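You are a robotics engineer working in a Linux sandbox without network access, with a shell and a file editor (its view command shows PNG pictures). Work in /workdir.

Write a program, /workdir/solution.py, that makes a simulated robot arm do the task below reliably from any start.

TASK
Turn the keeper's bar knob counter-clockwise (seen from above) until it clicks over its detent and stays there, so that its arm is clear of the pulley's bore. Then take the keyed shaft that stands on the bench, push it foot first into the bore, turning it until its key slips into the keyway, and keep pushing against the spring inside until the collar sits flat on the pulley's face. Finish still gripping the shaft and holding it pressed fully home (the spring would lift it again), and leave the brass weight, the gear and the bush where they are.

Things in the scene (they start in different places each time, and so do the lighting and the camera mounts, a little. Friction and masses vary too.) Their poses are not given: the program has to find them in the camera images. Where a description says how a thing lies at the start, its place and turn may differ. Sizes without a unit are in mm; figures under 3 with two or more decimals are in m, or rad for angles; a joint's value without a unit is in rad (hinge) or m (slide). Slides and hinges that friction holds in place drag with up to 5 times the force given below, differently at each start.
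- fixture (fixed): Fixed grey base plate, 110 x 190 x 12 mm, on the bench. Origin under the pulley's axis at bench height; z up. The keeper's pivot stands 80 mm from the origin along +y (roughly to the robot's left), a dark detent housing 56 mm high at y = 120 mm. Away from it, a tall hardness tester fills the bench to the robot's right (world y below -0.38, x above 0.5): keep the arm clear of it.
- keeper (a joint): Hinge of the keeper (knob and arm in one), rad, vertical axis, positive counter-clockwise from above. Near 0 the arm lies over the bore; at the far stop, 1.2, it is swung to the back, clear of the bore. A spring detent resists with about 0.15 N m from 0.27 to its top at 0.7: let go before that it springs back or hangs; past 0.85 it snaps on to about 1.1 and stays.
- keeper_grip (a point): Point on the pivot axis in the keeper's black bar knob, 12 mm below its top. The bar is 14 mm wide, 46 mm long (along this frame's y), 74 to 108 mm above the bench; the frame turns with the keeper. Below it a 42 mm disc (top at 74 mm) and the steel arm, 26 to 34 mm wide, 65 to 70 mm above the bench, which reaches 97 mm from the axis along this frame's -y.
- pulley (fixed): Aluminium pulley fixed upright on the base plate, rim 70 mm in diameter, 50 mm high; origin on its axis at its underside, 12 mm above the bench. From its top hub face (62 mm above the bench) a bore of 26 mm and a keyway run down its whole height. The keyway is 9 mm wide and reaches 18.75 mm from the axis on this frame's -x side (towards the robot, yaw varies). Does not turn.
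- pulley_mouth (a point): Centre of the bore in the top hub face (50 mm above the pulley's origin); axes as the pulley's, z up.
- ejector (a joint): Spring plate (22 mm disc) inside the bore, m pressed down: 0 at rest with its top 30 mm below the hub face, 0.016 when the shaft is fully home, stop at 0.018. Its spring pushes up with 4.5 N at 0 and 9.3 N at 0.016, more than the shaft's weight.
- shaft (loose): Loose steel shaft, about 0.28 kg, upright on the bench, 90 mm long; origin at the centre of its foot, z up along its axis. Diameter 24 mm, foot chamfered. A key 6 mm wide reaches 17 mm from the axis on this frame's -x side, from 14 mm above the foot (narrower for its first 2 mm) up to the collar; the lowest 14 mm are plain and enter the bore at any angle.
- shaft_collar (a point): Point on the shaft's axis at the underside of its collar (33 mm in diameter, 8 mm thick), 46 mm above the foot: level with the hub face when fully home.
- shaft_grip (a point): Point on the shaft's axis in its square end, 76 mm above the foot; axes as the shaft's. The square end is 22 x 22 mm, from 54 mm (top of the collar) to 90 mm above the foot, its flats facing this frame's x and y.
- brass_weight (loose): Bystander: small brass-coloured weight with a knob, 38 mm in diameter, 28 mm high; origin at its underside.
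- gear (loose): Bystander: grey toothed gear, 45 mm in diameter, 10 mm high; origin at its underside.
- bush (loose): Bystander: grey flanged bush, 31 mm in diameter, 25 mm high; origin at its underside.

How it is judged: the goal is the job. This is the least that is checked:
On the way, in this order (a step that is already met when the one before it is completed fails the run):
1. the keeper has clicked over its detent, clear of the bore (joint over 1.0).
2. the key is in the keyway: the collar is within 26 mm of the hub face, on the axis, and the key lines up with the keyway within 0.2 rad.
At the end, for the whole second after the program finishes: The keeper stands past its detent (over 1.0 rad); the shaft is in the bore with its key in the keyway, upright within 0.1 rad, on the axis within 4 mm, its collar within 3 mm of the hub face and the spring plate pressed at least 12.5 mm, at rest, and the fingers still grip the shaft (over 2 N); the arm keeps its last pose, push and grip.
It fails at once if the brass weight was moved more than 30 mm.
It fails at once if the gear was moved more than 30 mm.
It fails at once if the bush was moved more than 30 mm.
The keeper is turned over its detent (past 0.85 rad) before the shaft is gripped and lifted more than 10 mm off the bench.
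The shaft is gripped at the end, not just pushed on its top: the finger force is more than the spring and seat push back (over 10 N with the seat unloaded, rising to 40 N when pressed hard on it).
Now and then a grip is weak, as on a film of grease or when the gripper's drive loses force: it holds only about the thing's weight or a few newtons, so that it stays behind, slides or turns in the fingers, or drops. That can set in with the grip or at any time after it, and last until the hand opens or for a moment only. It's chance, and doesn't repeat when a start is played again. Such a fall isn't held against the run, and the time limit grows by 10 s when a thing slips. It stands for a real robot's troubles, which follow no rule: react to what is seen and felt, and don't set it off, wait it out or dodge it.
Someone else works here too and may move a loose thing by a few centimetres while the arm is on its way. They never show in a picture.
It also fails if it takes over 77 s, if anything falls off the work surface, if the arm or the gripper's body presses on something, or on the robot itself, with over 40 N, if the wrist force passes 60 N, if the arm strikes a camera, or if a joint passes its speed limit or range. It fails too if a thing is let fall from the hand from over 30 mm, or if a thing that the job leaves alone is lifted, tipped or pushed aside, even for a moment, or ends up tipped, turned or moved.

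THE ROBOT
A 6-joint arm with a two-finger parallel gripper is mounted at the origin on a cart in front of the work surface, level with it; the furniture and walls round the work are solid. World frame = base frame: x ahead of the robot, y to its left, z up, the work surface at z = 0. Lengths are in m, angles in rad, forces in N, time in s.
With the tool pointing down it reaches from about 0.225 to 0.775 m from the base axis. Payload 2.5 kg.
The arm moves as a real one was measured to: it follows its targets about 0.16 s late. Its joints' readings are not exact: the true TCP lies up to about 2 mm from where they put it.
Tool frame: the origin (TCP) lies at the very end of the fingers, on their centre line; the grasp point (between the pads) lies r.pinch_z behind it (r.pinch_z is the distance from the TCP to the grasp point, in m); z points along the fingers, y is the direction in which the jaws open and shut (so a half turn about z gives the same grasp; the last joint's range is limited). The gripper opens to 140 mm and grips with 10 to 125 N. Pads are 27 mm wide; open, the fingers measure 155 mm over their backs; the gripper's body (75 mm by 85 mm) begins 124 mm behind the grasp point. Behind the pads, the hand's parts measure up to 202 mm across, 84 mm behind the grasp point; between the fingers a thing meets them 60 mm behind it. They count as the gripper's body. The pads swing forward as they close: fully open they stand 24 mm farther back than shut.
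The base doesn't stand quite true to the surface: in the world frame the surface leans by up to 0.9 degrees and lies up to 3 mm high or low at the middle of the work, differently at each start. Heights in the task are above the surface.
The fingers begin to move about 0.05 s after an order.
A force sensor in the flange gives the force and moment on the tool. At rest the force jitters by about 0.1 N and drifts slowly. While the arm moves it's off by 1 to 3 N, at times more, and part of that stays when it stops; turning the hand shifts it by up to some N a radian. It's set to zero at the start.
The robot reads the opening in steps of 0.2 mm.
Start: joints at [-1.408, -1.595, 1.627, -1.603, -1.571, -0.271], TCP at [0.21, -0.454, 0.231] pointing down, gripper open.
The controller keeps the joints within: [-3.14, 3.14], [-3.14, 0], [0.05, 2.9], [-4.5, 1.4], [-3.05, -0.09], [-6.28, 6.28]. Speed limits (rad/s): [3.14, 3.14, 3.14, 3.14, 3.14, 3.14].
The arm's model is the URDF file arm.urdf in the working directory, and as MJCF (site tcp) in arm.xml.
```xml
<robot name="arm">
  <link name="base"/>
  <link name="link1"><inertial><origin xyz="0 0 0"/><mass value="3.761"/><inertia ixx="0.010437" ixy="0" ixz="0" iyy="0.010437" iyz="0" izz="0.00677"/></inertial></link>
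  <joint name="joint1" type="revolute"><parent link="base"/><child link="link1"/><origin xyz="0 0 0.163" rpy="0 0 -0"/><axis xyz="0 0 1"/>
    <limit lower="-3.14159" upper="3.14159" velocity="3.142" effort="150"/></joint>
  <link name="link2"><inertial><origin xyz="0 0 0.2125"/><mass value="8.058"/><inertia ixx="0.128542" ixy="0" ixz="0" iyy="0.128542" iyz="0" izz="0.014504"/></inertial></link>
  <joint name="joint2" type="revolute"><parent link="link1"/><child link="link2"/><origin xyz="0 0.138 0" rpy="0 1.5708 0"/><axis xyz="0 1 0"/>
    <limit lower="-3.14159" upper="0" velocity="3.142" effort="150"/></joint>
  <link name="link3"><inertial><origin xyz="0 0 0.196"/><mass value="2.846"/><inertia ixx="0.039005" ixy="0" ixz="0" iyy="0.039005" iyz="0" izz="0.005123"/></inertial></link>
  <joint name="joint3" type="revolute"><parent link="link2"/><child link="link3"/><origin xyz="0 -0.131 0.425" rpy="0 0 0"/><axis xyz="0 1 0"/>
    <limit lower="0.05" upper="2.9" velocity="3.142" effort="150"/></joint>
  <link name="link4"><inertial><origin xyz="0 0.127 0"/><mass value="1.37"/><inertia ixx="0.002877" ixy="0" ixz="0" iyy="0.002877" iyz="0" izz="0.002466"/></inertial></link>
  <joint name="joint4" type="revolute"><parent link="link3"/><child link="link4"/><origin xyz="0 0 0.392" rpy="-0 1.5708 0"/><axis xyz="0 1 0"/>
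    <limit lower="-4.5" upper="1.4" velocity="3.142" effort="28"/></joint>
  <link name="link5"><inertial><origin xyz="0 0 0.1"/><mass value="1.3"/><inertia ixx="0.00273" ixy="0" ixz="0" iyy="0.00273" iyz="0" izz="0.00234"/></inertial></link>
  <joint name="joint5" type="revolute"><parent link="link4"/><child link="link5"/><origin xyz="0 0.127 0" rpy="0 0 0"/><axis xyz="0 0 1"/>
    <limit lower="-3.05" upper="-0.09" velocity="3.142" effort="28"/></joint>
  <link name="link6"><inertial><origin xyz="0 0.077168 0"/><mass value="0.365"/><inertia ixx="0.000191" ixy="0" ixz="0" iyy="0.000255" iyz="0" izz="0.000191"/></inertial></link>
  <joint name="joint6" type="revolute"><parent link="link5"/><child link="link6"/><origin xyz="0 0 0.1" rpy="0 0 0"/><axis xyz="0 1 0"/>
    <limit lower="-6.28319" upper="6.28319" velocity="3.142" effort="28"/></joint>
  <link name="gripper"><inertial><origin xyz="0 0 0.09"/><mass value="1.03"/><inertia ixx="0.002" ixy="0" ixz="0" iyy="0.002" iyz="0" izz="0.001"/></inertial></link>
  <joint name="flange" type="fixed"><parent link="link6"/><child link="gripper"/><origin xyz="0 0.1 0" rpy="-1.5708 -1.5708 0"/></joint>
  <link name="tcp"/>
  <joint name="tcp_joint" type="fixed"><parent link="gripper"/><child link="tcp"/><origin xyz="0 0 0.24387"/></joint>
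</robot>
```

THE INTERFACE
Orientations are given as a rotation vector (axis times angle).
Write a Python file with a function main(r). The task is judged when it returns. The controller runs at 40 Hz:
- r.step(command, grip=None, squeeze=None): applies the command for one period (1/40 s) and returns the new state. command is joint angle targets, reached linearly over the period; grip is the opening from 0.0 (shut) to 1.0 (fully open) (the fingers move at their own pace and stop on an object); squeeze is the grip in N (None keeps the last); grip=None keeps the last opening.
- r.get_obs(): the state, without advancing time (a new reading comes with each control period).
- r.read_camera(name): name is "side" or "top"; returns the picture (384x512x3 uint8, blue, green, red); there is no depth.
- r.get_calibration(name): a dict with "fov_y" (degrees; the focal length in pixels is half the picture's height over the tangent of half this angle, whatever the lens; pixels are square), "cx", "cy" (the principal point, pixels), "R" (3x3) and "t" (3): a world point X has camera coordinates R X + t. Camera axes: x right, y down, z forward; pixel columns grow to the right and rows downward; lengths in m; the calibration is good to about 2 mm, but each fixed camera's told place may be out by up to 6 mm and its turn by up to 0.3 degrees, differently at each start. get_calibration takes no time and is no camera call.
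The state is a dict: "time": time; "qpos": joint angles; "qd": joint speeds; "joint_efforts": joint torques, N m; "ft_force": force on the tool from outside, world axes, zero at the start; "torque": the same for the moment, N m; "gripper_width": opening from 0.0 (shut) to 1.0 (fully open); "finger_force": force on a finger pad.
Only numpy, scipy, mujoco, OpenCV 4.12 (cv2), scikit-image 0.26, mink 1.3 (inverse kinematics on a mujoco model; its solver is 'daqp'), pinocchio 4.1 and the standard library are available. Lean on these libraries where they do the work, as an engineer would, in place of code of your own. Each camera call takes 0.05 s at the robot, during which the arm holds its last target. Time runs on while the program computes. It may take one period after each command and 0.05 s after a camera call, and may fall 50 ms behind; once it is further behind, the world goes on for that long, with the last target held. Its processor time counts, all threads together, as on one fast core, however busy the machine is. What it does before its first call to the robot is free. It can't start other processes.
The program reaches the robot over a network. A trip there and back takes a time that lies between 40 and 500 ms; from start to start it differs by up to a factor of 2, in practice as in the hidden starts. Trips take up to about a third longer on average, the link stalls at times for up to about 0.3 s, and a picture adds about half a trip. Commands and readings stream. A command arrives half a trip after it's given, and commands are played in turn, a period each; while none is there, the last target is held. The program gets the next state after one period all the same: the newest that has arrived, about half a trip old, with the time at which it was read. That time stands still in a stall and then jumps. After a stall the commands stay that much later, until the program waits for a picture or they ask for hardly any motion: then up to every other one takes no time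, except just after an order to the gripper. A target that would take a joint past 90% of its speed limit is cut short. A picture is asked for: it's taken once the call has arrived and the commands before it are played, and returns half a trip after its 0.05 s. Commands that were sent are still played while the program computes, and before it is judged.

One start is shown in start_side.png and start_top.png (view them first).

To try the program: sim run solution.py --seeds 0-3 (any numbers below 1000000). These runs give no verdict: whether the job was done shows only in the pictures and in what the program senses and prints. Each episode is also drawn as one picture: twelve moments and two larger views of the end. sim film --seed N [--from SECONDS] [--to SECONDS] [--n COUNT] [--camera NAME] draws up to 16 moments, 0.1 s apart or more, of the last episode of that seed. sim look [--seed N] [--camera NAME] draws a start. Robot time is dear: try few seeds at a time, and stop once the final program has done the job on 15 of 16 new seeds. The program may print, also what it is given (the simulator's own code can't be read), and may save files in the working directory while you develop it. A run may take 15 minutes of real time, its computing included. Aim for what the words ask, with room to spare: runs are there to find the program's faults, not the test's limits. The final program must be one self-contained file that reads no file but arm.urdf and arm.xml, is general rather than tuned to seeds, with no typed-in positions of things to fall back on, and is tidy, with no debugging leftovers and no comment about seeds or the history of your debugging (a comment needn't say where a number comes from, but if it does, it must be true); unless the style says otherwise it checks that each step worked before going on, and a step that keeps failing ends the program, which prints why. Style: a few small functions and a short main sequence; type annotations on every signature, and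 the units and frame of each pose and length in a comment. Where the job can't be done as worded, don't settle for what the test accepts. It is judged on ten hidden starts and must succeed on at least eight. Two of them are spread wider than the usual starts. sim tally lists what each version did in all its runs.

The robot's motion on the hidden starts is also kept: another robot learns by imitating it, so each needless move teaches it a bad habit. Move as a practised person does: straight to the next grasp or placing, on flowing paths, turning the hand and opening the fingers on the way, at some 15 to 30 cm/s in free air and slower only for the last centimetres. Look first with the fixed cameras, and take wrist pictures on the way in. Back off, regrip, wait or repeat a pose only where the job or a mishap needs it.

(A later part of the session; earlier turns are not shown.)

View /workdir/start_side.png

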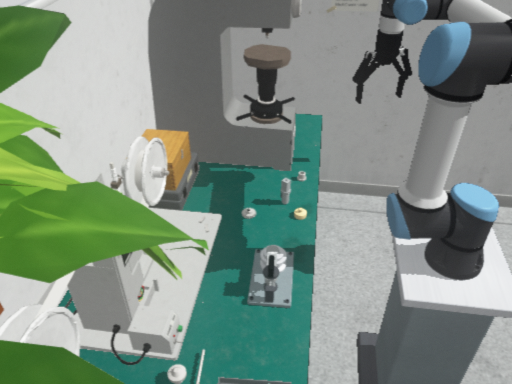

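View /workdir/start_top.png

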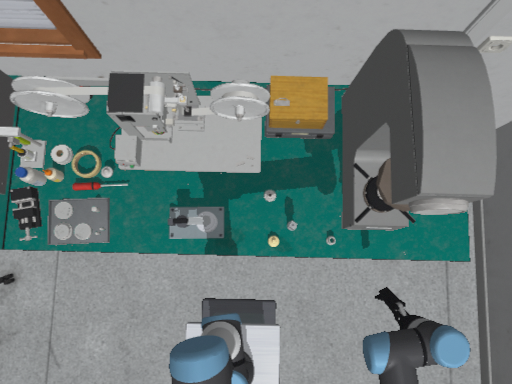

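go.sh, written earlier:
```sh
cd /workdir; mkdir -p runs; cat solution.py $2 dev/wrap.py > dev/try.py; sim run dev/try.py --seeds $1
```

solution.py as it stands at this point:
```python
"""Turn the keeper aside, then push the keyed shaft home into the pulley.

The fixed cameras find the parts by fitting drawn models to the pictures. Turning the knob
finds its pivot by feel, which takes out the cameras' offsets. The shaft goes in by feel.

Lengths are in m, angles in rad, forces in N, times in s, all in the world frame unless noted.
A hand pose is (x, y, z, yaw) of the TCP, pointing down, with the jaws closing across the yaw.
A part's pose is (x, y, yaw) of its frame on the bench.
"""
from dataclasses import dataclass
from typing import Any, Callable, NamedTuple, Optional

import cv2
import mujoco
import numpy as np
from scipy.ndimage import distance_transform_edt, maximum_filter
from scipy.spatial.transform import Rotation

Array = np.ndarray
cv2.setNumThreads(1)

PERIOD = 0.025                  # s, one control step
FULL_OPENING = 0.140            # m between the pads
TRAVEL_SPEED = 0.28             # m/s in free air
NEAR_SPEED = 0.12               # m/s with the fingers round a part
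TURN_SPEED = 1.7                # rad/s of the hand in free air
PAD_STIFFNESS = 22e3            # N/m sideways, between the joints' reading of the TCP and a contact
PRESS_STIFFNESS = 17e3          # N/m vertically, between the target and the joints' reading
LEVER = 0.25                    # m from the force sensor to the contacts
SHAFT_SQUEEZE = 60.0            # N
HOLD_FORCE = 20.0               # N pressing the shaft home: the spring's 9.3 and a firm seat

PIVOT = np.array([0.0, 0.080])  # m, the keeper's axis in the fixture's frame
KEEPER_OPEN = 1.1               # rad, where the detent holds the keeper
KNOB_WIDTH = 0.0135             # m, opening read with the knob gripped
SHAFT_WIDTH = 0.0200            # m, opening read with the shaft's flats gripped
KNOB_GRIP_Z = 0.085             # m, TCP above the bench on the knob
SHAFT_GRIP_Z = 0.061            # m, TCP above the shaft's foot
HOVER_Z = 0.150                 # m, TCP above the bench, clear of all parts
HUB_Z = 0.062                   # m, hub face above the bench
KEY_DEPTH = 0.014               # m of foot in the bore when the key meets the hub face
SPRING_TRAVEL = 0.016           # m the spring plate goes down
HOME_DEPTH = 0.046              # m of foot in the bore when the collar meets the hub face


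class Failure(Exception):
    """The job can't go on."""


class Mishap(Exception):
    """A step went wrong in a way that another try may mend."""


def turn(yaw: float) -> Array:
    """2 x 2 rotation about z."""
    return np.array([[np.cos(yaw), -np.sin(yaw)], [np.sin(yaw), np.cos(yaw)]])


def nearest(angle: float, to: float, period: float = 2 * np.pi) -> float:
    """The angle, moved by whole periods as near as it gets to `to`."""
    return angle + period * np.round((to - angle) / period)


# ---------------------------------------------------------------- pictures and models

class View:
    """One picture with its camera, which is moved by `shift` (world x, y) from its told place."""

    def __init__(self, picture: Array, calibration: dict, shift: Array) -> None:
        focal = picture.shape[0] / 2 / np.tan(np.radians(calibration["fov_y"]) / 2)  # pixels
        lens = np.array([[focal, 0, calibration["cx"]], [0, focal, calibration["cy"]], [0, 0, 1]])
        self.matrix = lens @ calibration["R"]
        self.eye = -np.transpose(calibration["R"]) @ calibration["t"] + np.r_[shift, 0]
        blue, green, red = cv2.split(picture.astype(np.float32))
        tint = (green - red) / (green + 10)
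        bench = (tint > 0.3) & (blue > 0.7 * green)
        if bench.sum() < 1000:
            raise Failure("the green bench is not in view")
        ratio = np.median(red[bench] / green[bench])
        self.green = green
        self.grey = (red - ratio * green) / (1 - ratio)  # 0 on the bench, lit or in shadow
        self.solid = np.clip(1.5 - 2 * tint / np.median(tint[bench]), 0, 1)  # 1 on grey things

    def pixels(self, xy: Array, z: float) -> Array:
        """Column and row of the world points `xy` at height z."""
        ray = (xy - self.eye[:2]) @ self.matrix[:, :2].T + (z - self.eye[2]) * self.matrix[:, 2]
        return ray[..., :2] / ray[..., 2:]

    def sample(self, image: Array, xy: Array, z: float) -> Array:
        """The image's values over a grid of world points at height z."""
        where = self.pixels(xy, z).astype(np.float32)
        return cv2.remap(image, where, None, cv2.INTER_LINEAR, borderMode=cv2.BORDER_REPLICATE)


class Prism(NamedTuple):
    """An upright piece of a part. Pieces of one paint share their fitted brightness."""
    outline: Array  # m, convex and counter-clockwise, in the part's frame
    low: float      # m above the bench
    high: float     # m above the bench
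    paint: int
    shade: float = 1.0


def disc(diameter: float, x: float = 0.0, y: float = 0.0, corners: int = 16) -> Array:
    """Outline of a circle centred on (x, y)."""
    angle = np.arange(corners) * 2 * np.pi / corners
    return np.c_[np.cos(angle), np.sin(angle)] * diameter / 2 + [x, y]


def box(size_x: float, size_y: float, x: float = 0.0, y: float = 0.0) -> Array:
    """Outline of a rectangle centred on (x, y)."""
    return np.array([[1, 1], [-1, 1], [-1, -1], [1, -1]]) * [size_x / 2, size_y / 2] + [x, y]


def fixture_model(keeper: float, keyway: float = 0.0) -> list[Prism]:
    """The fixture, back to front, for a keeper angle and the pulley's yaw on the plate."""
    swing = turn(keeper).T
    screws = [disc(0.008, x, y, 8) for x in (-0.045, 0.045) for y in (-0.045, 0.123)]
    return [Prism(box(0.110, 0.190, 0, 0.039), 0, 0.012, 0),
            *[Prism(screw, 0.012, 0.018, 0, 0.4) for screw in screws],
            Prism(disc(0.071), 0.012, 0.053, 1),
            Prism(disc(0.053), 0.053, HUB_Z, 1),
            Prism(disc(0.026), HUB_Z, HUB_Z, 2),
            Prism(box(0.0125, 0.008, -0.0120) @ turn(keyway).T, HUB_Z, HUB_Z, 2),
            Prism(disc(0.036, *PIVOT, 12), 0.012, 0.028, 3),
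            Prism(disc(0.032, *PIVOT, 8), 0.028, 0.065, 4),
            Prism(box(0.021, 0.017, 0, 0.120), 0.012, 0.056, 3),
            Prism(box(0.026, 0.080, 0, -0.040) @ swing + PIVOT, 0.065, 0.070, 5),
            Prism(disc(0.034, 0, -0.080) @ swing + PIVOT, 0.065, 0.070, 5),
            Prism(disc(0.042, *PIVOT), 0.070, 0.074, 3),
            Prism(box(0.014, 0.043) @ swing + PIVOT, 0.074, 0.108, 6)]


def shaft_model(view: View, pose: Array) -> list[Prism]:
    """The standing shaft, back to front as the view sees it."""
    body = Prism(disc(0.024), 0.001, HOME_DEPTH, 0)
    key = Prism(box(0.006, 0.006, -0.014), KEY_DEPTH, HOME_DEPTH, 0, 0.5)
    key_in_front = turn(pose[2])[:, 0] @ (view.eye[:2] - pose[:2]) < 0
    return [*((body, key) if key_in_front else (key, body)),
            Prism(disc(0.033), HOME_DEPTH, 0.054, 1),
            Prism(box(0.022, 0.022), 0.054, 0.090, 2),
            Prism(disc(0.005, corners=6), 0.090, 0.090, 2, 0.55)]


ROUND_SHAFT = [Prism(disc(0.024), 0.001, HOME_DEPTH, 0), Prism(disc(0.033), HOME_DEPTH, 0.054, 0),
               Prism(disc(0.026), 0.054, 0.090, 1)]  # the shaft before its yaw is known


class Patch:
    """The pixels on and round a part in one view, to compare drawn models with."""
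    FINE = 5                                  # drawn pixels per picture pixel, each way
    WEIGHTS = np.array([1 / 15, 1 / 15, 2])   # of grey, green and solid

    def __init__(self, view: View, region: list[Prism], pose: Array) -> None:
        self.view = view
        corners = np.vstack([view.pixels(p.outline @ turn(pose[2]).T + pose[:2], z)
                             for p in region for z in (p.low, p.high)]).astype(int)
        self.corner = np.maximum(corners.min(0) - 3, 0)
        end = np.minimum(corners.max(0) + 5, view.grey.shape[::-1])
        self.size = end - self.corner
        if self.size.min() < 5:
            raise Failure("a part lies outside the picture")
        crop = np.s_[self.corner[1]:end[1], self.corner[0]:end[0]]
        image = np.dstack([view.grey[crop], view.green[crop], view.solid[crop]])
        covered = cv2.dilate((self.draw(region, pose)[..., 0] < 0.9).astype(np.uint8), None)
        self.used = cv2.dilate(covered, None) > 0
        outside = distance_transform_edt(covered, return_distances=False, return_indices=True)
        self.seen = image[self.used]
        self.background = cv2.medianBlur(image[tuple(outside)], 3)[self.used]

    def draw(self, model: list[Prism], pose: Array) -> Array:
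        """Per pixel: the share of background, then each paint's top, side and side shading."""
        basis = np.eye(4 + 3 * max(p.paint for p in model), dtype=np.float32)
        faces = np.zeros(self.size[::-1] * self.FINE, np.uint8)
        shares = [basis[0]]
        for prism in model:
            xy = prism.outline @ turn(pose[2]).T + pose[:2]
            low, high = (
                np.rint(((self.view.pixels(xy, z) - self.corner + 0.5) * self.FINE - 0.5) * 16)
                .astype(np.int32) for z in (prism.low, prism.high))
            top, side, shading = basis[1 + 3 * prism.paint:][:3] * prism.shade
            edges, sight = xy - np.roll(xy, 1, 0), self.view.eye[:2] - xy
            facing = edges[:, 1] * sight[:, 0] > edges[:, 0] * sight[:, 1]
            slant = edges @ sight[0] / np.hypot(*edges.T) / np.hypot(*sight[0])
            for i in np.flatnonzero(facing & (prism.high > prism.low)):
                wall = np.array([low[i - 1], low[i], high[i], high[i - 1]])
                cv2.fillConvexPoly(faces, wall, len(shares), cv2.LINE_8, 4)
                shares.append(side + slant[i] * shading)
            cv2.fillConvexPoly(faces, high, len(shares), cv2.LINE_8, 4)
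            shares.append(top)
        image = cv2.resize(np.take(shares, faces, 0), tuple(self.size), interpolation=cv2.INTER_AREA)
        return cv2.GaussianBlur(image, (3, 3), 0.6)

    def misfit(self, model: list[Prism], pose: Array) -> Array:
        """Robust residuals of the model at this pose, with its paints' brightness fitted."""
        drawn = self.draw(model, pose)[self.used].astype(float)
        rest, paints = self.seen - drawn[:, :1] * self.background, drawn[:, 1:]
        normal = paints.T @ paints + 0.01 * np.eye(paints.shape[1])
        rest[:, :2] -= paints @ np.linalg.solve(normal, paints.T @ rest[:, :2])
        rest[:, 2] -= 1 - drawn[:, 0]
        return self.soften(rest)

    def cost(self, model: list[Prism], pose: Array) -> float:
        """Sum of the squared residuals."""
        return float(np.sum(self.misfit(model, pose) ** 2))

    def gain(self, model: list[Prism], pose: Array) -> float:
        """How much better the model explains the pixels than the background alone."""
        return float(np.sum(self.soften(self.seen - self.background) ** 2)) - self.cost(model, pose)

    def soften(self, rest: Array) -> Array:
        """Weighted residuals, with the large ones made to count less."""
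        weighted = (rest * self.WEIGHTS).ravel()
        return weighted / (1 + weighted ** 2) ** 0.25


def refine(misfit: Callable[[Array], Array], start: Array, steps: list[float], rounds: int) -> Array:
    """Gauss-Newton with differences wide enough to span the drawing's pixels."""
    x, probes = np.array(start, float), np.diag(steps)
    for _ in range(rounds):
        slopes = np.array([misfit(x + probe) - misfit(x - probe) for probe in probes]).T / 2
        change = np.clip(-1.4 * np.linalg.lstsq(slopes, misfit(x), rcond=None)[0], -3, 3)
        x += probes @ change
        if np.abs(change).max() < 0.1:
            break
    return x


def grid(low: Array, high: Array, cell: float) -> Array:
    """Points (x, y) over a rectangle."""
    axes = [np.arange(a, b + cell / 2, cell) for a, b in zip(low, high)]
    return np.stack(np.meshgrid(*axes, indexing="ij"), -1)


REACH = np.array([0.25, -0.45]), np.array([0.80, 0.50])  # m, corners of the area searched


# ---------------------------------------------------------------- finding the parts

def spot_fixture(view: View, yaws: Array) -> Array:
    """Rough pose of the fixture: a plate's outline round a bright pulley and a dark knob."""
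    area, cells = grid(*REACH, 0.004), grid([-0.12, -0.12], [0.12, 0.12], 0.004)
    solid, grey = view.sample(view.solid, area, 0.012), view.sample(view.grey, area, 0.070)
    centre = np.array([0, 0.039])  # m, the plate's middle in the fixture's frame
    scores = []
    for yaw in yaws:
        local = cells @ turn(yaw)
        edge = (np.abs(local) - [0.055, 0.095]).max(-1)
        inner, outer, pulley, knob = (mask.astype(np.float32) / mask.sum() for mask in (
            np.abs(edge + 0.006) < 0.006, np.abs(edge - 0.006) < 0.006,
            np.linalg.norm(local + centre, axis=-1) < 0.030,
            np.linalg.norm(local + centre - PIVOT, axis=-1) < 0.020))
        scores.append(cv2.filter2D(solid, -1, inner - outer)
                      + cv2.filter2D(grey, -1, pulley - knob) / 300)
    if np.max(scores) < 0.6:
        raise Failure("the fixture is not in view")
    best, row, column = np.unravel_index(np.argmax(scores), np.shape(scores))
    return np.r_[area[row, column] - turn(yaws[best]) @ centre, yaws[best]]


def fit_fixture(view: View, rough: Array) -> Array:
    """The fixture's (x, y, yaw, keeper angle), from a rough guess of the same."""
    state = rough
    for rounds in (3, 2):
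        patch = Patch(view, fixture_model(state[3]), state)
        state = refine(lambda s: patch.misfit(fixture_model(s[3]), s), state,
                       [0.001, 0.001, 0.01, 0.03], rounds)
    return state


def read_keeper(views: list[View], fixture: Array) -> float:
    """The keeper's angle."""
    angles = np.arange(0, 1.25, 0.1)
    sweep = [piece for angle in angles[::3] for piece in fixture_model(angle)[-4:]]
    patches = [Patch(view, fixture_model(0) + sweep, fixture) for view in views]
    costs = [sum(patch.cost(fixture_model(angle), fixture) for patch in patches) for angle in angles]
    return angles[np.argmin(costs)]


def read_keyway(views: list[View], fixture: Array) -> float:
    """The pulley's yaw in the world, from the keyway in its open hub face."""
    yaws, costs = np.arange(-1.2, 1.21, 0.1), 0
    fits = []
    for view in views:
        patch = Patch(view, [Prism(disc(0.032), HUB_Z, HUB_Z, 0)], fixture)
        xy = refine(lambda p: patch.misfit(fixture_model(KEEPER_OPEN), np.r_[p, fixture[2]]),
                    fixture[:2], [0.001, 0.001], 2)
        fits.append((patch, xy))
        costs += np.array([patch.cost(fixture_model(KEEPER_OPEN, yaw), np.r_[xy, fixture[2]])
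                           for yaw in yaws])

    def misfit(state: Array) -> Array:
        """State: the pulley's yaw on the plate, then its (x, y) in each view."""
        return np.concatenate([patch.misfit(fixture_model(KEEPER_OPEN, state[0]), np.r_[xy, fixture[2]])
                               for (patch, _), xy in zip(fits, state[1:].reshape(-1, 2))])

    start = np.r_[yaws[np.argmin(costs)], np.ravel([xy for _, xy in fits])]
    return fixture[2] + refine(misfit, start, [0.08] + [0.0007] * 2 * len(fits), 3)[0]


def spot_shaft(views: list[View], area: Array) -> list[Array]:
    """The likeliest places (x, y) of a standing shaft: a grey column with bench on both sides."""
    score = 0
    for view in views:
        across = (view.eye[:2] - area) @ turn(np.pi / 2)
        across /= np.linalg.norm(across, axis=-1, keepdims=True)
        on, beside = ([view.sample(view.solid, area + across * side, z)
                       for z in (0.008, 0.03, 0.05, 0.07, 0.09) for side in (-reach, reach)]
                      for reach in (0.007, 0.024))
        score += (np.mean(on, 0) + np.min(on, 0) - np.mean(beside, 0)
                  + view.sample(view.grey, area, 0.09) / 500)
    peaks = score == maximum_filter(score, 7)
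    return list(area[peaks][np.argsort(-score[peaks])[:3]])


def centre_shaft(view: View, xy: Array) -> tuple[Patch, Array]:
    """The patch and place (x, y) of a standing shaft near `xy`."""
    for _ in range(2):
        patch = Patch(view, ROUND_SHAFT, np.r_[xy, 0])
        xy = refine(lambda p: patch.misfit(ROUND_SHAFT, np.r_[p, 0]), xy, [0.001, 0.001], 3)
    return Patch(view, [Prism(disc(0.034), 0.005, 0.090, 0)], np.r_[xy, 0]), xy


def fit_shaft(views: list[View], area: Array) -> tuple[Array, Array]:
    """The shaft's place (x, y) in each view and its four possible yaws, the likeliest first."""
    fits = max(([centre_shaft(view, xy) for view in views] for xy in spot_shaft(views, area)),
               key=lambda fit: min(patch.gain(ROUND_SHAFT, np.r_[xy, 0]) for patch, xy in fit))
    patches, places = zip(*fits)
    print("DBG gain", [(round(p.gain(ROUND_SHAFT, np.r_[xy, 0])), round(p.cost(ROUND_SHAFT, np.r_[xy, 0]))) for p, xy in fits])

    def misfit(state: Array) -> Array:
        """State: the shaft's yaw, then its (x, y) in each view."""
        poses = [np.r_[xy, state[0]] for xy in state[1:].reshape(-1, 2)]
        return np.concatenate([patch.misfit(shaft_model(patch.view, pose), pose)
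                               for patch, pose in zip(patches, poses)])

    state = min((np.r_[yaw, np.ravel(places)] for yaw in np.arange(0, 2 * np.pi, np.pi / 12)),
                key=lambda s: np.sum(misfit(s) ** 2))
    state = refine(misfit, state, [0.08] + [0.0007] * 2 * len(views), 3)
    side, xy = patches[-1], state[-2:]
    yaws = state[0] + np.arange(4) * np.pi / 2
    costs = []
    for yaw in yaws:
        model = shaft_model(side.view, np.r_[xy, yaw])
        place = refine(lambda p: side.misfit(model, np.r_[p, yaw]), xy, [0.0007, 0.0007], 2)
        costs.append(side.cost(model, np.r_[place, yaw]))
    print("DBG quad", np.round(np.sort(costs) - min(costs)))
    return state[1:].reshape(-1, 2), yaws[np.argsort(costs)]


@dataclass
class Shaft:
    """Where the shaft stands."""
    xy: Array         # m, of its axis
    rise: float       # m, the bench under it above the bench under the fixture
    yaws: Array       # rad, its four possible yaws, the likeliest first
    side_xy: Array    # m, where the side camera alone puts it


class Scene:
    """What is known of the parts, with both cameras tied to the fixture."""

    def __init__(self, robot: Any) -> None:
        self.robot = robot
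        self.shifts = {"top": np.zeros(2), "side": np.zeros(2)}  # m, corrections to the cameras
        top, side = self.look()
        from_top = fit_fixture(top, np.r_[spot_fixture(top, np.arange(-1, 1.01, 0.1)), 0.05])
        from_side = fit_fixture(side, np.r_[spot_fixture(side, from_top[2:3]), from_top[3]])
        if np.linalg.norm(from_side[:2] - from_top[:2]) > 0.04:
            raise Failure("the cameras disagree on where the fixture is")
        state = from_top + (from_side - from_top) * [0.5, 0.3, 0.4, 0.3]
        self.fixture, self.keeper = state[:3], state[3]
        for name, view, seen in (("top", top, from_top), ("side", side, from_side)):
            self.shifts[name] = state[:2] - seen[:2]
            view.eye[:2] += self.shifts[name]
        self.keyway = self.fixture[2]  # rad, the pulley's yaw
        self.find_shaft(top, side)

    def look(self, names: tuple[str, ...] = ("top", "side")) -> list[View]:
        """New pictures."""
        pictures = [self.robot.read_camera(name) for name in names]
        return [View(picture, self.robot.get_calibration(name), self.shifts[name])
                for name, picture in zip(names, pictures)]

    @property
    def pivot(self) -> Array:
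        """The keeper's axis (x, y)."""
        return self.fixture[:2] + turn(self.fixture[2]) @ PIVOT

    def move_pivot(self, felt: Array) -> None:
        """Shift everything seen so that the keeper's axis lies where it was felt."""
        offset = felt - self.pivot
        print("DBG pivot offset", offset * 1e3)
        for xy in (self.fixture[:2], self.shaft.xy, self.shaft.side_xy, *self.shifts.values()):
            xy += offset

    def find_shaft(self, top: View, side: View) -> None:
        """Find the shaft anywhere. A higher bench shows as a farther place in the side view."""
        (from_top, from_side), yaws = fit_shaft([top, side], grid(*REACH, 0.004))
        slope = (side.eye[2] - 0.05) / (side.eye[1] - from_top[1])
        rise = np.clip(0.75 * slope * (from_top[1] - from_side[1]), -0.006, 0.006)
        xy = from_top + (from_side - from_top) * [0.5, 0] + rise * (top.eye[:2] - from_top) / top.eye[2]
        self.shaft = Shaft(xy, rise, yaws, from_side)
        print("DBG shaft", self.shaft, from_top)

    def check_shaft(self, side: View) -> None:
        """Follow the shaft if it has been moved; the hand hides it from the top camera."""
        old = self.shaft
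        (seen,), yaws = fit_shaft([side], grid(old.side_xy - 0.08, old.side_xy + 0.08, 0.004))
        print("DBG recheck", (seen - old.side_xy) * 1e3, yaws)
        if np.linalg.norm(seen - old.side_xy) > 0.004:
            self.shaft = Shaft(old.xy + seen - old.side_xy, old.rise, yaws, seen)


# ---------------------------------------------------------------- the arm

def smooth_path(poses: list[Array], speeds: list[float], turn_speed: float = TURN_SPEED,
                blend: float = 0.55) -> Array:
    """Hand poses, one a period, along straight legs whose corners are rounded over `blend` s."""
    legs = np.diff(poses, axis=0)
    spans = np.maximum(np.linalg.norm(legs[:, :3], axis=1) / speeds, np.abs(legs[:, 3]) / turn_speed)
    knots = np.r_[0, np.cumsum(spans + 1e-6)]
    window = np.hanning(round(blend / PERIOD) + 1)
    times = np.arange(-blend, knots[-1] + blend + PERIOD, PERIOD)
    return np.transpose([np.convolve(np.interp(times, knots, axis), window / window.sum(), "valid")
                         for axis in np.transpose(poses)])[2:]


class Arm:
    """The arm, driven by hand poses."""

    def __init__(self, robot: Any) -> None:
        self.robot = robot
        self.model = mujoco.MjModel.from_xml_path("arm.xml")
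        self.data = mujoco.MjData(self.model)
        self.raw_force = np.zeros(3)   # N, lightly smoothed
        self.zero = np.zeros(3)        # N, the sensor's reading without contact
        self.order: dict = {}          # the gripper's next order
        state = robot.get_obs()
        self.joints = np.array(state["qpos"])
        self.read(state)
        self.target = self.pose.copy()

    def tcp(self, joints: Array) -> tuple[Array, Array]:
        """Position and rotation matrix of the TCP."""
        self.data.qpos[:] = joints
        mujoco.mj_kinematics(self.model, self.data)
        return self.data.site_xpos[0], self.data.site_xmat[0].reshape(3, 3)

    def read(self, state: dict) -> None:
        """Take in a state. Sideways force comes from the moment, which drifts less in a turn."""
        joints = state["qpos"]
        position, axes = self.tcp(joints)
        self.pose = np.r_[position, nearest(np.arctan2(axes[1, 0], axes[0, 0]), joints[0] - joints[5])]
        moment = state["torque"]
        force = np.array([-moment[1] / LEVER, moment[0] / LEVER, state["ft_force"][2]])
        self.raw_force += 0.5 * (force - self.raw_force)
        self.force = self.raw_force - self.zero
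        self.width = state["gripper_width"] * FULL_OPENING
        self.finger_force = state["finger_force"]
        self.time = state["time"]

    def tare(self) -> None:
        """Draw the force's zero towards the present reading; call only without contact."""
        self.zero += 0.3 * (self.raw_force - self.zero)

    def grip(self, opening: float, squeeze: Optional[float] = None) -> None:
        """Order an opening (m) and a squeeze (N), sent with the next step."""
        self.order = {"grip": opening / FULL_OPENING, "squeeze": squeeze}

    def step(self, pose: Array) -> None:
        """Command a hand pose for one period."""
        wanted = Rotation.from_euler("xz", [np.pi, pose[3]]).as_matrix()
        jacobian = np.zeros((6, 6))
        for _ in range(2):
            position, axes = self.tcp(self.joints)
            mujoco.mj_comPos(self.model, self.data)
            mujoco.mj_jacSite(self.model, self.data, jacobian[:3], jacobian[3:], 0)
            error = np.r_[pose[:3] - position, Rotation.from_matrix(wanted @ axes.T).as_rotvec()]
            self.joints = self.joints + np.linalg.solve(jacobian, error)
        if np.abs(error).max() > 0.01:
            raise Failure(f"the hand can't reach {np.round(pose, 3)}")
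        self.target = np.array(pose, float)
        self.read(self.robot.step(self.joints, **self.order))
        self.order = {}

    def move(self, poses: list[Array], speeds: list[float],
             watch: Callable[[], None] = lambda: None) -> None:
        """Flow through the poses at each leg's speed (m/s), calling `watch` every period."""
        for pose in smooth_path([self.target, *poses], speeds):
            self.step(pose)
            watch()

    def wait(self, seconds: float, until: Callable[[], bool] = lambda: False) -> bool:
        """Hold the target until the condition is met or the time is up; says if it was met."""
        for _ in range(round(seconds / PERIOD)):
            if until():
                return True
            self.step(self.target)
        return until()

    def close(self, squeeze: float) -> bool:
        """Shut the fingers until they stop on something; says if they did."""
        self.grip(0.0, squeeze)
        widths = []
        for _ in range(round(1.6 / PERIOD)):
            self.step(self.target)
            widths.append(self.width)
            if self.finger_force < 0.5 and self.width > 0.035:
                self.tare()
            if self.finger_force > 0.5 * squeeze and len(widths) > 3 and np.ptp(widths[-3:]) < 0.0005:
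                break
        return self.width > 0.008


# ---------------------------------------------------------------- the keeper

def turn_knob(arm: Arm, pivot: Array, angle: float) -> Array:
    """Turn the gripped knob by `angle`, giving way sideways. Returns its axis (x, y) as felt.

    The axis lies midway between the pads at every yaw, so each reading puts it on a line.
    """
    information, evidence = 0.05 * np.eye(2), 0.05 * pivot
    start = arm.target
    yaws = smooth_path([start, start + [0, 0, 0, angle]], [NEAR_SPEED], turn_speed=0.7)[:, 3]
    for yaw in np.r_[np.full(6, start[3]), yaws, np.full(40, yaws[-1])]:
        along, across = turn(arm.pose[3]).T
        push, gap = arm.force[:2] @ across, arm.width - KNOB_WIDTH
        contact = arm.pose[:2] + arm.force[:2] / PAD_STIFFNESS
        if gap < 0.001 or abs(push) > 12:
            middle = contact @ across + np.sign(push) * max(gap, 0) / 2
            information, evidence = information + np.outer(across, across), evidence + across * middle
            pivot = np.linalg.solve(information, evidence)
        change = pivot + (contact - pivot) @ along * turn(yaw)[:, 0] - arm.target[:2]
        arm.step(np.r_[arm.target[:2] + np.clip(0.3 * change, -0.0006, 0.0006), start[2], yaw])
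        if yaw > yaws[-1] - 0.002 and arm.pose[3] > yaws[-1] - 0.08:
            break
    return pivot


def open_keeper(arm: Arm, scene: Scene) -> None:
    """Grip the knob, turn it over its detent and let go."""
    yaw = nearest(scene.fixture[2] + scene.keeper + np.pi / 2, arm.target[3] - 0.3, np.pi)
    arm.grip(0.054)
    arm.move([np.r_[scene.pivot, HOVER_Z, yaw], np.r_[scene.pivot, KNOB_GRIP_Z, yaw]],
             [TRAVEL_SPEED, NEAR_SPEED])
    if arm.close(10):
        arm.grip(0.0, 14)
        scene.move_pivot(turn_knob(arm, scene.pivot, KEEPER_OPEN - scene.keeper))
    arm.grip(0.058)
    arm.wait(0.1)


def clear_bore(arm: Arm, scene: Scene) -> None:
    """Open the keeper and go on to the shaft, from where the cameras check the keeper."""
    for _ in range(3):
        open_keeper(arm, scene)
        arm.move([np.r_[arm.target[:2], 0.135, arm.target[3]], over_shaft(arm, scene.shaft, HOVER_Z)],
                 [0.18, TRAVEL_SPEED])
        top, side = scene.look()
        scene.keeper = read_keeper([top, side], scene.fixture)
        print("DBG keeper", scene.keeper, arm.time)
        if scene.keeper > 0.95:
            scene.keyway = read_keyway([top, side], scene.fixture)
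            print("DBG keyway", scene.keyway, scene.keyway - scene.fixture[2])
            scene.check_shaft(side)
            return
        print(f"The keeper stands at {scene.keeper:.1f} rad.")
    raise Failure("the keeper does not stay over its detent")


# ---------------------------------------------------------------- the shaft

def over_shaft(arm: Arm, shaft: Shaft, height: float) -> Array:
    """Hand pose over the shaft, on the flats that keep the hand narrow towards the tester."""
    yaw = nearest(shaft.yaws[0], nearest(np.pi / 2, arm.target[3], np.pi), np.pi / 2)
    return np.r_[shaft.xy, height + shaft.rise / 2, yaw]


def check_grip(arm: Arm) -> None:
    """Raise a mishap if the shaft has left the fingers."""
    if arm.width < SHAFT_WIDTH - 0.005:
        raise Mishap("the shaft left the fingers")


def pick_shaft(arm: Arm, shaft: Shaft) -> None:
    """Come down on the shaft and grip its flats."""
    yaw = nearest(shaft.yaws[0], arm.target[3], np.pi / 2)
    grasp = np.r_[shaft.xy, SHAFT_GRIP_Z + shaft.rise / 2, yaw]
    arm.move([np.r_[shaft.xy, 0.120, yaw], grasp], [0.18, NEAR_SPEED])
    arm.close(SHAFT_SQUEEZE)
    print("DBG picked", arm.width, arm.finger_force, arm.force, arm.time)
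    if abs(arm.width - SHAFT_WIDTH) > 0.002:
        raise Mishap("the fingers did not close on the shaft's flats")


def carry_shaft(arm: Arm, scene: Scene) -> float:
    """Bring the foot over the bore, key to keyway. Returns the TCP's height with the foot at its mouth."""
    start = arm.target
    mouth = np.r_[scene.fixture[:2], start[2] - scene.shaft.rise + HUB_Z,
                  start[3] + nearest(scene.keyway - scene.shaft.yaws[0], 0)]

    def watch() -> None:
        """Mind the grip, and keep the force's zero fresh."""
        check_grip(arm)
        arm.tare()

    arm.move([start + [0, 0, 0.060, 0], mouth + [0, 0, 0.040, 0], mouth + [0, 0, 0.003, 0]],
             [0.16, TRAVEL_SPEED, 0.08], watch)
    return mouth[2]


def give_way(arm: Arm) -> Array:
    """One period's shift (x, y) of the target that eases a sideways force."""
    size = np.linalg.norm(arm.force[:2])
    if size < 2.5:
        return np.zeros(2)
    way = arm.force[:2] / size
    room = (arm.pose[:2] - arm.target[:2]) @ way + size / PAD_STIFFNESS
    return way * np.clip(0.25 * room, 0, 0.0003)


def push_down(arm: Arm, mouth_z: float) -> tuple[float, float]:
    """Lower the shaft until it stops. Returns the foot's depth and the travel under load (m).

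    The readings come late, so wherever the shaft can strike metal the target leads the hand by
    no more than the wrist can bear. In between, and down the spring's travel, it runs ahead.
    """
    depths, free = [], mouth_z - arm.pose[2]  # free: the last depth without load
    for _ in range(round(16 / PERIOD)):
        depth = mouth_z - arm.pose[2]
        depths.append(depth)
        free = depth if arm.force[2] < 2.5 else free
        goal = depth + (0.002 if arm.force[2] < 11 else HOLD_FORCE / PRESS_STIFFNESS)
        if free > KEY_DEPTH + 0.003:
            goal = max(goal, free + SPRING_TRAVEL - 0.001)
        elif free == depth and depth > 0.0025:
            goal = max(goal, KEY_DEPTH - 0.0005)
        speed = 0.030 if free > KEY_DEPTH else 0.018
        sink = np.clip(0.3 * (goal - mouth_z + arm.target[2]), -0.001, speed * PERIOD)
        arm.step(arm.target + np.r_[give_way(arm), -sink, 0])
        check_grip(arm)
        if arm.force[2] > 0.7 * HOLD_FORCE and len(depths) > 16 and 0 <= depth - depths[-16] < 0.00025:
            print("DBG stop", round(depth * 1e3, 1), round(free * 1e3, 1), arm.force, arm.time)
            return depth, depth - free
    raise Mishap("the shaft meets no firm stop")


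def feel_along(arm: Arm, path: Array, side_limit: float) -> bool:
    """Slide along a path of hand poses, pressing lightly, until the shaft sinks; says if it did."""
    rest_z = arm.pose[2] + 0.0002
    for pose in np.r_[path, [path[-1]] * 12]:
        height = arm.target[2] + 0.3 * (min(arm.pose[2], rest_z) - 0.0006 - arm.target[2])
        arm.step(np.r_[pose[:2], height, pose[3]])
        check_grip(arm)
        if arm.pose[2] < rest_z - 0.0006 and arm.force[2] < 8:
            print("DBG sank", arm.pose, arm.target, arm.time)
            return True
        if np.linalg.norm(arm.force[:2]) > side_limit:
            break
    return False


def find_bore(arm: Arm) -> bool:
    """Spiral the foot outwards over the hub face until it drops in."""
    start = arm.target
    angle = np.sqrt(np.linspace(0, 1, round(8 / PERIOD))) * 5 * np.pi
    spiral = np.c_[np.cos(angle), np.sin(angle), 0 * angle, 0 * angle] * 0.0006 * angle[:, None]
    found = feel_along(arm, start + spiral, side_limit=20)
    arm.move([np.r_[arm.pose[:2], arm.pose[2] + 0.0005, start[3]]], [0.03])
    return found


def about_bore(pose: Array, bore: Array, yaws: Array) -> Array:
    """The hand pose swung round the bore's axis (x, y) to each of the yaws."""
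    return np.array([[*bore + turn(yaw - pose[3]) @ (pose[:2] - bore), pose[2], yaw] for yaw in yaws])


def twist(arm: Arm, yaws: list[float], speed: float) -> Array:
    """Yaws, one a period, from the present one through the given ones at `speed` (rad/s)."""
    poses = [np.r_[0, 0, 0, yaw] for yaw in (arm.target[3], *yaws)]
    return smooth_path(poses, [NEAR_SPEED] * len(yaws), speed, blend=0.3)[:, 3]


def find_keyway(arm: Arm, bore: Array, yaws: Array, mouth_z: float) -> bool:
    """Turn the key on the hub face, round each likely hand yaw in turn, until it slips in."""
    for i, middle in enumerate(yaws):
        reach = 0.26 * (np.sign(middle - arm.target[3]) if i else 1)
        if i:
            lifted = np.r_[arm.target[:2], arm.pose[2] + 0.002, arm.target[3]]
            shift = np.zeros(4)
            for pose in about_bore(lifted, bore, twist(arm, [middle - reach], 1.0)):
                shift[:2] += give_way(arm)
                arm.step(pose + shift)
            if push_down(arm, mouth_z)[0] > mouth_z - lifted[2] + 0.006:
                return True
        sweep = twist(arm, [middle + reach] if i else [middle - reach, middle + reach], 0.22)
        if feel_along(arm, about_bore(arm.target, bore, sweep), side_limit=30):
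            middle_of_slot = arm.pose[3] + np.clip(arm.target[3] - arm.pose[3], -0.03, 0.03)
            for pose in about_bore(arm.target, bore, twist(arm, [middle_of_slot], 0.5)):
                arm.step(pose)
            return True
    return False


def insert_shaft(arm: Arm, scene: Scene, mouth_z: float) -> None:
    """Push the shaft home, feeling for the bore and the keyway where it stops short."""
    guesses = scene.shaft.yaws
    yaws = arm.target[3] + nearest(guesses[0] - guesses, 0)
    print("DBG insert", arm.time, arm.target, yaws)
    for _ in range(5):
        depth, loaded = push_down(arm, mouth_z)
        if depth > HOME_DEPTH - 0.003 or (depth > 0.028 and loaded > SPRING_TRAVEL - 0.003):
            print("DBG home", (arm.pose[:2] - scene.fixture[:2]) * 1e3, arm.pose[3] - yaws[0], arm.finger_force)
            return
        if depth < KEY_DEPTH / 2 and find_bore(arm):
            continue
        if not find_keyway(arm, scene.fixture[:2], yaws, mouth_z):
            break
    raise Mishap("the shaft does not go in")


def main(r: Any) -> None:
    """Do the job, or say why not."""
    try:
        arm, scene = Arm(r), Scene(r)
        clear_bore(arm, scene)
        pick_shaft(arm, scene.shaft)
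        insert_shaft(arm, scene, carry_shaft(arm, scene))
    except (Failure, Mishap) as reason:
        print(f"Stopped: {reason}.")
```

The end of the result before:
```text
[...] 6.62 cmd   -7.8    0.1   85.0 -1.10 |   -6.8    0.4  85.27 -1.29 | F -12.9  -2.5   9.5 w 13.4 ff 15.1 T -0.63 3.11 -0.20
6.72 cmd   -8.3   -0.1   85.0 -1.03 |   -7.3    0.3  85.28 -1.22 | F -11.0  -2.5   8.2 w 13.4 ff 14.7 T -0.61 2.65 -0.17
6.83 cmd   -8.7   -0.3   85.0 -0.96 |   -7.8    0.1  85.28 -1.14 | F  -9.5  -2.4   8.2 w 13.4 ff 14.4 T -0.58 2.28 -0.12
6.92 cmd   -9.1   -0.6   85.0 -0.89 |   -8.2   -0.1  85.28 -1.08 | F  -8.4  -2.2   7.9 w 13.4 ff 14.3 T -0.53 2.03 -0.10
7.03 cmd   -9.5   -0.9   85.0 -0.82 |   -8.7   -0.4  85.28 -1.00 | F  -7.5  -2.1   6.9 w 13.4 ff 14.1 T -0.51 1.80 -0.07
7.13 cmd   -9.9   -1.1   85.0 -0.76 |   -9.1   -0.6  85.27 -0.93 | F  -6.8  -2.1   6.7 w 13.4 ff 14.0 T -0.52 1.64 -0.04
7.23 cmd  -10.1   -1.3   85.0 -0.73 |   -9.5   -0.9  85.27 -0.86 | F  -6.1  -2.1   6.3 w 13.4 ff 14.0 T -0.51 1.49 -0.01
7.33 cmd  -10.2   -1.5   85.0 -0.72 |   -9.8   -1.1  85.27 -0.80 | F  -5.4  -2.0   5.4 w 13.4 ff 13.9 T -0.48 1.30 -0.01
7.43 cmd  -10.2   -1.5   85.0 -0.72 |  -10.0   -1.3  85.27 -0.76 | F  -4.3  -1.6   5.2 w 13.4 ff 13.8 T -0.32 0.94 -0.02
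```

```bash
cd /workdir; python - <<'E'
import pickle,glob,numpy as np
for f in sorted(glob.glob('dev/log_*')):
  L=pickle.load(open(f,'rb'))[0][170:390];A=np.c_[L[:,9],np.ones(len(L))];print(np.linalg.lstsq(A,L[:,13],rcond=None)[0])
s=open('solution.py').read()
def rep(a,b):
    global s
    assert s.count(a)==1,a
    s=s.replace(a,b)
rep("LEVER = 0.25 ","LEVER = 0.30 ")
rep("0.75 * slope","0.55 * slope")
rep("        arm.grip(0.0, 14)\n","")
rep("        contact = arm.pose[:2] + arm","        if gap < 0.0005:\n            arm.grip(0.0, 14)\n        contact = arm.pose[:2] + arm")
rep('''    patches, places = zip(*fits)
''','''    if any(patch.gain(ROUND_SHAFT, np.r_[xy, 0]) < 1.5 * patch.cost(ROUND_SHAFT, np.r_[xy, 0])
           for patch, xy in fits):
        raise Mishap("no standing shaft is in view")
    patches, places = zip(*fits)
''')
rep('''            scene.check_shaft(side)
            return
''','''            return side
''')
rep('''def clear_bore(arm: Arm, scene: Scene) -> None:
    """Open the keeper and go on to the shaft, from where the cameras check the keeper."""''','''def clear_bore(arm: Arm, scene: Scene) -> View:
    """Open the keeper and go on over the shaft, to check it from there. Returns the side view."""''')
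rep('''        self.target = np.array(pose, float)
''','''        self.target, self.stride = np.array(pose, float), pose - self.target
''')
rep('''        self.target = self.pose.copy()
''','''        self.target = self.pose.copy()
        self.stride = np.zeros(4)      # the target's last change
''')
a=s.index("    def wait(self");b=s.index("    def close(self")
s=s[:a]+'''    def brake(self) -> None:
        """Bring a broken-off move to a smooth stop."""
        stride = self.stride
        for share in np.linspace(1, 0, 8)[1:]:
            self.step(self.target + share * stride)

    def wait(self, seconds: float) -> None:
        """Hold the target."""
        for _ in range(round(seconds / PERIOD)):
            self.step(self.target)

'''+s[b:]
rep("SHAFT_GRIP_Z = 0.061","SHAFT_GRIP_Z = 0.060")
rep("start[2] - scene.shaft.rise + HUB_Z,","start[2] - scene.shaft.rise + HUB_Z + 0.001,")
a=s.index("def push_down");b=s.index("def feel_along")
s=s[:a]+'''def push_down(arm: Arm, mouth_z: float, run_ahead: bool = True) -> tuple[float, float]:
    """Lower the shaft until it stops. Returns the foot's depth and the last travel under load (m).

    The readings come late, so wherever the shaft can strike metal the target leads the hand by
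    no more than the wrist can bear. In between, and down the spring's travel, it may run ahead.
    """
    depths = [mouth_z - arm.pose[2]]
    loaded, slack, keyed = 0.0, 0.0, False  # slack: m that the shaft may have slid up the pads
    for _ in range(round(16 / PERIOD)):
        depth, free = mouth_z - arm.pose[2], arm.force[2] < 2.5
        if free:
            loaded, slack = 0.0, slack + loaded
            keyed = keyed or depth > KEY_DEPTH + 0.004 + min(slack, 0.008)
        else:
            loaded += depth - depths[-1]
        depths.append(depth)
        goal = depth + (0.002 if arm.force[2] < 11 else HOLD_FORCE / PRESS_STIFFNESS)
        if run_ahead and keyed:
            goal = max(goal, depth - loaded + SPRING_TRAVEL + 0.0003)
        elif run_ahead and free:
            goal = max(goal, KEY_DEPTH - 0.0005 if depth > 0.003 else 0)
        sink = np.clip(0.3 * (goal - mouth_z + arm.target[2]), 0 if free else -0.001,
                       (0.030 if keyed else 0.018) * PERIOD)
        arm.step(arm.target + np.r_[give_way(arm), -sink, 0])
        check_grip(arm)
        if arm.force[2] > 0.7 * HOLD_FORCE and len(depths) > 16 and abs(depth - depths[-16]) < 0.00025:
            print("DBG stop", round(depth * 1e3, 1), round(loaded * 1e3, 1), arm.force, arm.time)
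            return depth, loaded
    raise Mishap("the shaft meets no firm stop")


'''+s[b:]
a=s.index("def insert_shaft")
s=s[:a]+'''def renew_grip(arm: Arm) -> None:
    """Open a little and grip again, while the pulley carries the shaft."""
    print("The grip is weak: gripping again.")
    arm.grip(SHAFT_WIDTH + 0.009)
    arm.wait(0.6)
    arm.close(SHAFT_SQUEEZE)


def insert_shaft(arm: Arm, scene: Scene, mouth_z: float) -> None:
    """Push the shaft home, feeling for the bore and the keyway where it stops short."""
    guesses = scene.shaft.yaws
    yaws = arm.target[3] + nearest(guesses[0] - guesses, 0)
    print("DBG insert", arm.time, arm.target, yaws)
    for _ in range(5):
        depth, loaded = push_down(arm, mouth_z)
        sprung = depth > 0.028 and loaded > SPRING_TRAVEL - 0.003
        if arm.finger_force < 0.75 * SHAFT_SQUEEZE:
            renew_grip(arm)
            depth, _ = push_down(arm, mouth_z, run_ahead=False)
        if sprung or depth > HOME_DEPTH - 0.003:
            print("DBG home", (arm.pose[:2] - scene.fixture[:2]) * 1e3, arm.pose[3] - yaws[0], arm.finger_force)
            if arm.finger_force > 0.75 * SHAFT_SQUEEZE:
                return
        elif depth < KEY_DEPTH / 2 and find_bore(arm):
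            mouth_z -= min(depth, 0)
        else:
            mouth_z += KEY_DEPTH - depth
            if not find_keyway(arm, scene.fixture[:2], yaws, mouth_z):
                break
    raise Mishap("the shaft does not go in")


# ---------------------------------------------------------------- mishaps

def put_back(arm: Arm, shaft: Shaft) -> None:
    """Stand the held shaft where it was taken from."""
    high = HOVER_Z + 0.020
    place = np.r_[shaft.xy, SHAFT_GRIP_Z + shaft.rise / 2, over_shaft(arm, shaft)[3]]
    place[3] = nearest(nearest(np.pi / 2, arm.target[3], np.pi), arm.target[3], np.pi)
    arm.move([np.r_[arm.target[:2], high, arm.target[3]], np.r_[shaft.xy, high, place[3]],
              place + [0, 0, 0.015, 0]], [0.06, TRAVEL_SPEED, NEAR_SPEED], arm.tare)
    if arm.width > SHAFT_WIDTH / 2:
        push_down(arm, place[2], run_ahead=False)


def let_go(arm: Arm) -> None:
    """Open the hand and rise clear of the parts."""
    arm.grip(0.058)
    arm.wait(0.15)
    arm.move([np.r_[arm.target[:2], max(arm.target[2], HOVER_Z), arm.target[3]]], [0.18])


def recover(arm: Arm, scene: Scene, look_wide: bool) -> View:
    """Get the empty hand back over the standing shaft. Returns a side view from there."""
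    arm.brake()
    if arm.width > SHAFT_WIDTH / 2 and arm.target[2] > SHAFT_GRIP_Z + 0.012 and arm.finger_force > 1:
        put_back(arm, scene.shaft)
    let_go(arm)
    if look_wide:
        aside = 0.30 * arm.target[:2] / np.linalg.norm(arm.target[:2])
        arm.move([np.r_[aside, 0.20, arm.target[3]]], [TRAVEL_SPEED])
        scene.find_shaft(*scene.look())
    arm.move([over_shaft(arm, scene.shaft)], [TRAVEL_SPEED])
    return scene.look(("side",))[0]


def fit_shaft_home(arm: Arm, scene: Scene, side: View) -> None:
    """Take the shaft and press it home, starting over after a mishap."""
    for _ in range(4):
        seen = False
        try:
            scene.check_shaft(side)
            seen = True
            pick_shaft(arm, scene.shaft)
            insert_shaft(arm, scene, carry_shaft(arm, scene))
            return
        except Mishap as mishap:
            print(f"Mishap: {mishap}.", arm.time)
            dropped = arm.width < SHAFT_WIDTH / 2 and np.linalg.norm(arm.pose[:2] - scene.shaft.xy) > 0.06
            side = recover(arm, scene, look_wide=dropped or not seen)
    raise Failure("the shaft could not be pressed home in four tries")


def main(r: Any) -> None:
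    """Do the job, or say why not."""
    try:
        arm, scene = Arm(r), Scene(r)
        side = clear_bore(arm, scene)
        fit_shaft_home(arm, scene, side)
        print("The keeper is open and the shaft is held home.")
    except (Failure, Mishap) as reason:
        print(f"Stopped: {reason}.")
'''
rep("def over_shaft(arm: Arm, shaft: Shaft, height: float)","def over_shaft(arm: Arm, shaft: Shaft)")
rep("np.r_[shaft.xy, height + shaft.rise / 2, yaw]","np.r_[shaft.xy, HOVER_Z, yaw]")
rep("over_shaft(arm, scene.shaft, HOVER_Z)","over_shaft(arm, scene.shaft)")
open('solution.py','w').write(s)
E
bash dev/go.sh 10-17 | grep -v "drawn\|DBG shaft\|DBG picked\|printed"
```

```text
[-0.32837834  1.35328127]
[-0.33842599  0.02871878]
seed 10: ran (21.6 s, 1.38 s of it while the program computed)
  peaks (forces smoothed over 0.04 s; joint_speed as a share of its limit): {'wrist_N': 19.49, 'joint_speed': 0.41}
    DBG gain [(1149, 252), (2291, 359)]
    DBG quad [  0.  32.  61. 131.]
    DBG pivot offset [ 1.04  -5.221]
    DBG keeper 1.1 10.0917
    DBG keyway 0.1560970193568513 0.3685413363048081
    DBG gain [(2135, 370)]
    DBG quad [  0.  40.  63. 148.]
    DBG recheck [ 0.195 -1.896] [3.822 8.535 6.964 5.393]
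    DBG insert 15.5667 [0.554 0.102 0.126 1.727] [ 1.727  3.298 -1.415  0.156]
    DBG stop 46.4 16.0 [-6.801  0.583 20.138] 20.1917
    DBG home [-0.467  0.997] 0.00011400837893149607 61.24121010303497
    The keeper is open and the shaft is held home.
    /workdir/runs/14490860.pkl
seed 11: ran (22.01 s, 1.42 s of it while the program computed)
  peaks (forces smoothed over 0.04 s; joint_speed as a share of its limit): {'wrist_N': 21.5, 'joint_speed': 0.4}
    DBG gain [(1168, 245), (2874, 532)]
    DBG quad [  0.  81. 145. 221.]
    DBG pivot offset [0.74  0.009]
    DBG keeper 1.1 9.75
    DBG keyway -0.6900847640113095 -0.4140116041671838
    DBG gain [(2921, 537)]
    DBG quad [  0.  78. 141. 221.]
    DBG recheck [0.043 0.131] [3.507 8.219 6.648 5.077]
    DBG insert 15.0 [0.563 0.037 0.125 0.881] [ 0.881  2.452 -2.261 -0.69 ]
    DBG stop 45.6 16.5 [-8.951  0.494 21.125] 20.575
    DBG home [-1.175 -0.24 ] 6.845857000492561e-05 62.70367722027004
    The keeper is open and the shaft is held home.
    /workdir/runs/14489333.pkl
seed 12: ran (20.23 s, 1.26 s of it while the program computed)
  peaks (forces smoothed over 0.04 s; joint_speed as a share of its limit): {'wrist_N': 18.93, 'joint_speed': 0.62}
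    DBG gain [(1373, 306), (2723, 412)]
    DBG quad [  0. 107. 131. 145.]
    DBG pivot offset [-0.993 -3.711]
    DBG keeper 1.1 9.0917
    DBG keyway -0.6188573239146403 -0.4267949840724585
    DBG gain [(2321, 312)]
    DBG quad [  0. 106. 129. 145.]
    DBG recheck [ 0.214 -1.928] [1.841 4.982 6.553 3.412]
    DBG insert 14.35 [ 0.498  0.084  0.125 -3.76 ] [-3.76  -6.902 -2.19  -5.331]
    DBG stop 46.7 16.2 [-4.654 -0.659 20.925] 18.85
    DBG home [ 1.463 -0.835] 2.381040567422943e-05 61.801300048828125
    The keeper is open and the shaft is held home.
    /workdir/runs/14487615.pkl
seed 13: ran (20.02 s, 1.41 s of it while the program computed)
  peaks (forces smoothed over 0.04 s; joint_speed as a share of its limit): {'wrist_N': 19.13, 'joint_speed': 0.69}; upsets: ['shaft was moved 32 mm at 2.7 s']
    DBG gain [(1283, 206), (2973, 415)]
    DBG quad [  0.  38. 122. 149.]
    DBG pivot offset [ 0.59  -1.821]
    DBG keeper 1.1 9.2083
    DBG keyway -0.6664807874892851 -0.5208884267772222
    DBG gain [(2726, 541)]
    DBG quad [  0.  37. 118. 144.]
    DBG recheck [-17.376 -27.793] [0.862 2.433 5.574 4.003]
    DBG insert 14.1 [ 0.551  0.082  0.126 -3.808] [-3.808 -5.379 -2.237 -6.95 ]
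    DBG stop 46.2 15.8 [-7.411 -0.051 18.614] 18.6
    DBG home [ 0.057 -0.051] 9.238285720858386e-05 61.27251327037811
    The keeper is open and the shaft is held home.
    /workdir/runs/14488971.pkl
seed 14: ran (20.53 s, 1.21 s of it while the program computed)
  peaks (forces smoothed over 0.04 s; joint_speed as a share of its limit): {'wrist_N': 17.14, 'joint_speed': 0.64}
    DBG gain [(1283, 273), (2339, 423)]
    DBG quad [  0.  15.  91. 140.]
    DBG pivot offset [-0.272 -5.274]
    DBG keeper 1.1 9.4
    DBG keyway 0.43753745076445194 0.22088049545618194
    DBG gain [(2150, 354)]
    DBG quad [ 0. 18. 69. 96.]
    DBG recheck [ 0.568 -2.324] [2.724 7.437 5.866 4.295]
    DBG insert 14.5083 [ 0.572  0.141  0.126 -4.275] [-4.275 -2.704 -5.846 -7.416]
    DBG stop 47.2 16.0 [-4.017 -1.192 17.781] 19.1333
    DBG home [ 0.998 -0.701] 9.374238928216982e-06 61.56150476585026
    The keeper is open and the shaft is held home.
    /workdir/runs/14511620.pkl
seed 15: ran (22.07 s, 1.25 s of it while the program computed)
  peaks (forces smoothed over 0.04 s; joint_speed as a share of its limit): {'wrist_N': 23.16, 'joint_speed': 0.32}
    DBG gain [(1375, 213), (2443, 651)]
    DBG quad [  0.  72. 159. 184.]
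    DBG pivot offset [ 3.323 -6.011]
    DBG keeper 1.1 8.7833
    DBG keyway -0.19322467867458562 0.07807647482725841
    DBG gain [(2387, 642)]
    DBG quad [  0.  65. 158. 189.]
    DBG recheck [ 0.038 -0.005] [-0.088  1.483  3.053  4.624]
    DBG insert 13.625 [ 0.465 -0.026  0.127 -1.764] [-1.764 -3.335  1.378 -0.193]
    DBG stop 17.6 1.3 [-3.464  4.097 18.925] 16.925
    DBG sank [ 0.465 -0.026  0.106 -1.866] [ 0.465 -0.026  0.105 -1.929] 17.7917
    DBG stop 42.6 16.5 [-3.865  2.023 21.921] 20.65
    DBG home [ 0.752 -0.054] -0.13171088907038908 62.375361953944406
    The keeper is open and the shaft is held home.
    /workdir/runs/14517528.pkl
seed 16: ran (24.9 s, 1.51 s of it while the program computed)
  peaks (forces smoothed over 0.04 s; joint_speed as a share of its limit): {'wrist_N': 21.29, 'joint_speed': 0.3}; upsets: ['shaft was moved 20 mm at 2.4 s']
    DBG gain [(1220, 243), (2068, 527)]
    DBG quad [  0.  42. 133. 138.]
    DBG pivot offset [0.645 5.336]
    DBG keeper 1.1 8.825
    DBG keyway 0.2713118167741312 0.3603484924414342
    DBG gain [(1946, 501)]
    DBG quad [  0.  77. 100. 231.]
    DBG recheck [-62.886  -2.23 ] [1.861 3.432 6.574 5.003]
    Mishap: the fingers did not close on the shaft's flats. 13.0333
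    DBG gain [(2205, 532)]
    DBG quad [  0.  51. 153. 170.]
    DBG recheck [82.93  -1.686] [0.249 1.819 4.961 3.39 ]
    DBG insert 19.25 [ 0.495  0.047  0.125 -1.299] [-1.299 -2.87   0.271 -4.441]
    DBG stop 46.5 16.2 [-5.683  0.553 22.884] 23.5
    DBG home [ 0.719 -0.146] 4.247711369087526e-05 61.30569934844971
    The keeper is open and the shaft is held home.
    /workdir/runs/14522775.pkl
seed 17: ran (26.64 s, 1.55 s of it while the program computed)
  peaks (forces smoothed over 0.04 s; joint_speed as a share of its limit): {'wrist_N': 22.14, 'joint_speed': 0.33}
    DBG gain [(1143, 184), (2103, 517)]
    DBG quad [  0.  78. 139. 188.]
    DBG pivot offset [ 4.241 -0.556]
    DBG keeper 1.1 9.9583
    DBG keyway 0.04582739561426394 0.1254499323254758
    DBG gain [(1970, 458)]
    DBG quad [  0.  40.  99. 223.]
    DBG recheck [-58.425  12.069] [1.745 3.316 6.458 4.887]
    Mishap: the fingers did not close on the shaft's flats. 14.05
    DBG gain [(2167, 538)]
    DBG quad [  0.  82. 149. 209.]
    DBG recheck [ 58.582 -12.141] [ 6.132  7.702  9.273 10.844]
    DBG insert 20.625 [ 0.54   0.11   0.126 -1.525] [-1.525 -3.096 -4.667  0.046]
    DBG stop 40.5 16.5 [-3.425  0.084 18.587] 25.2
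    DBG home [0.754 0.005] 7.226569860385723e-05 67.30595111846924
    The keeper is open and the shaft is held home.
    /workdir/runs/14526213.pkl
8 run
```

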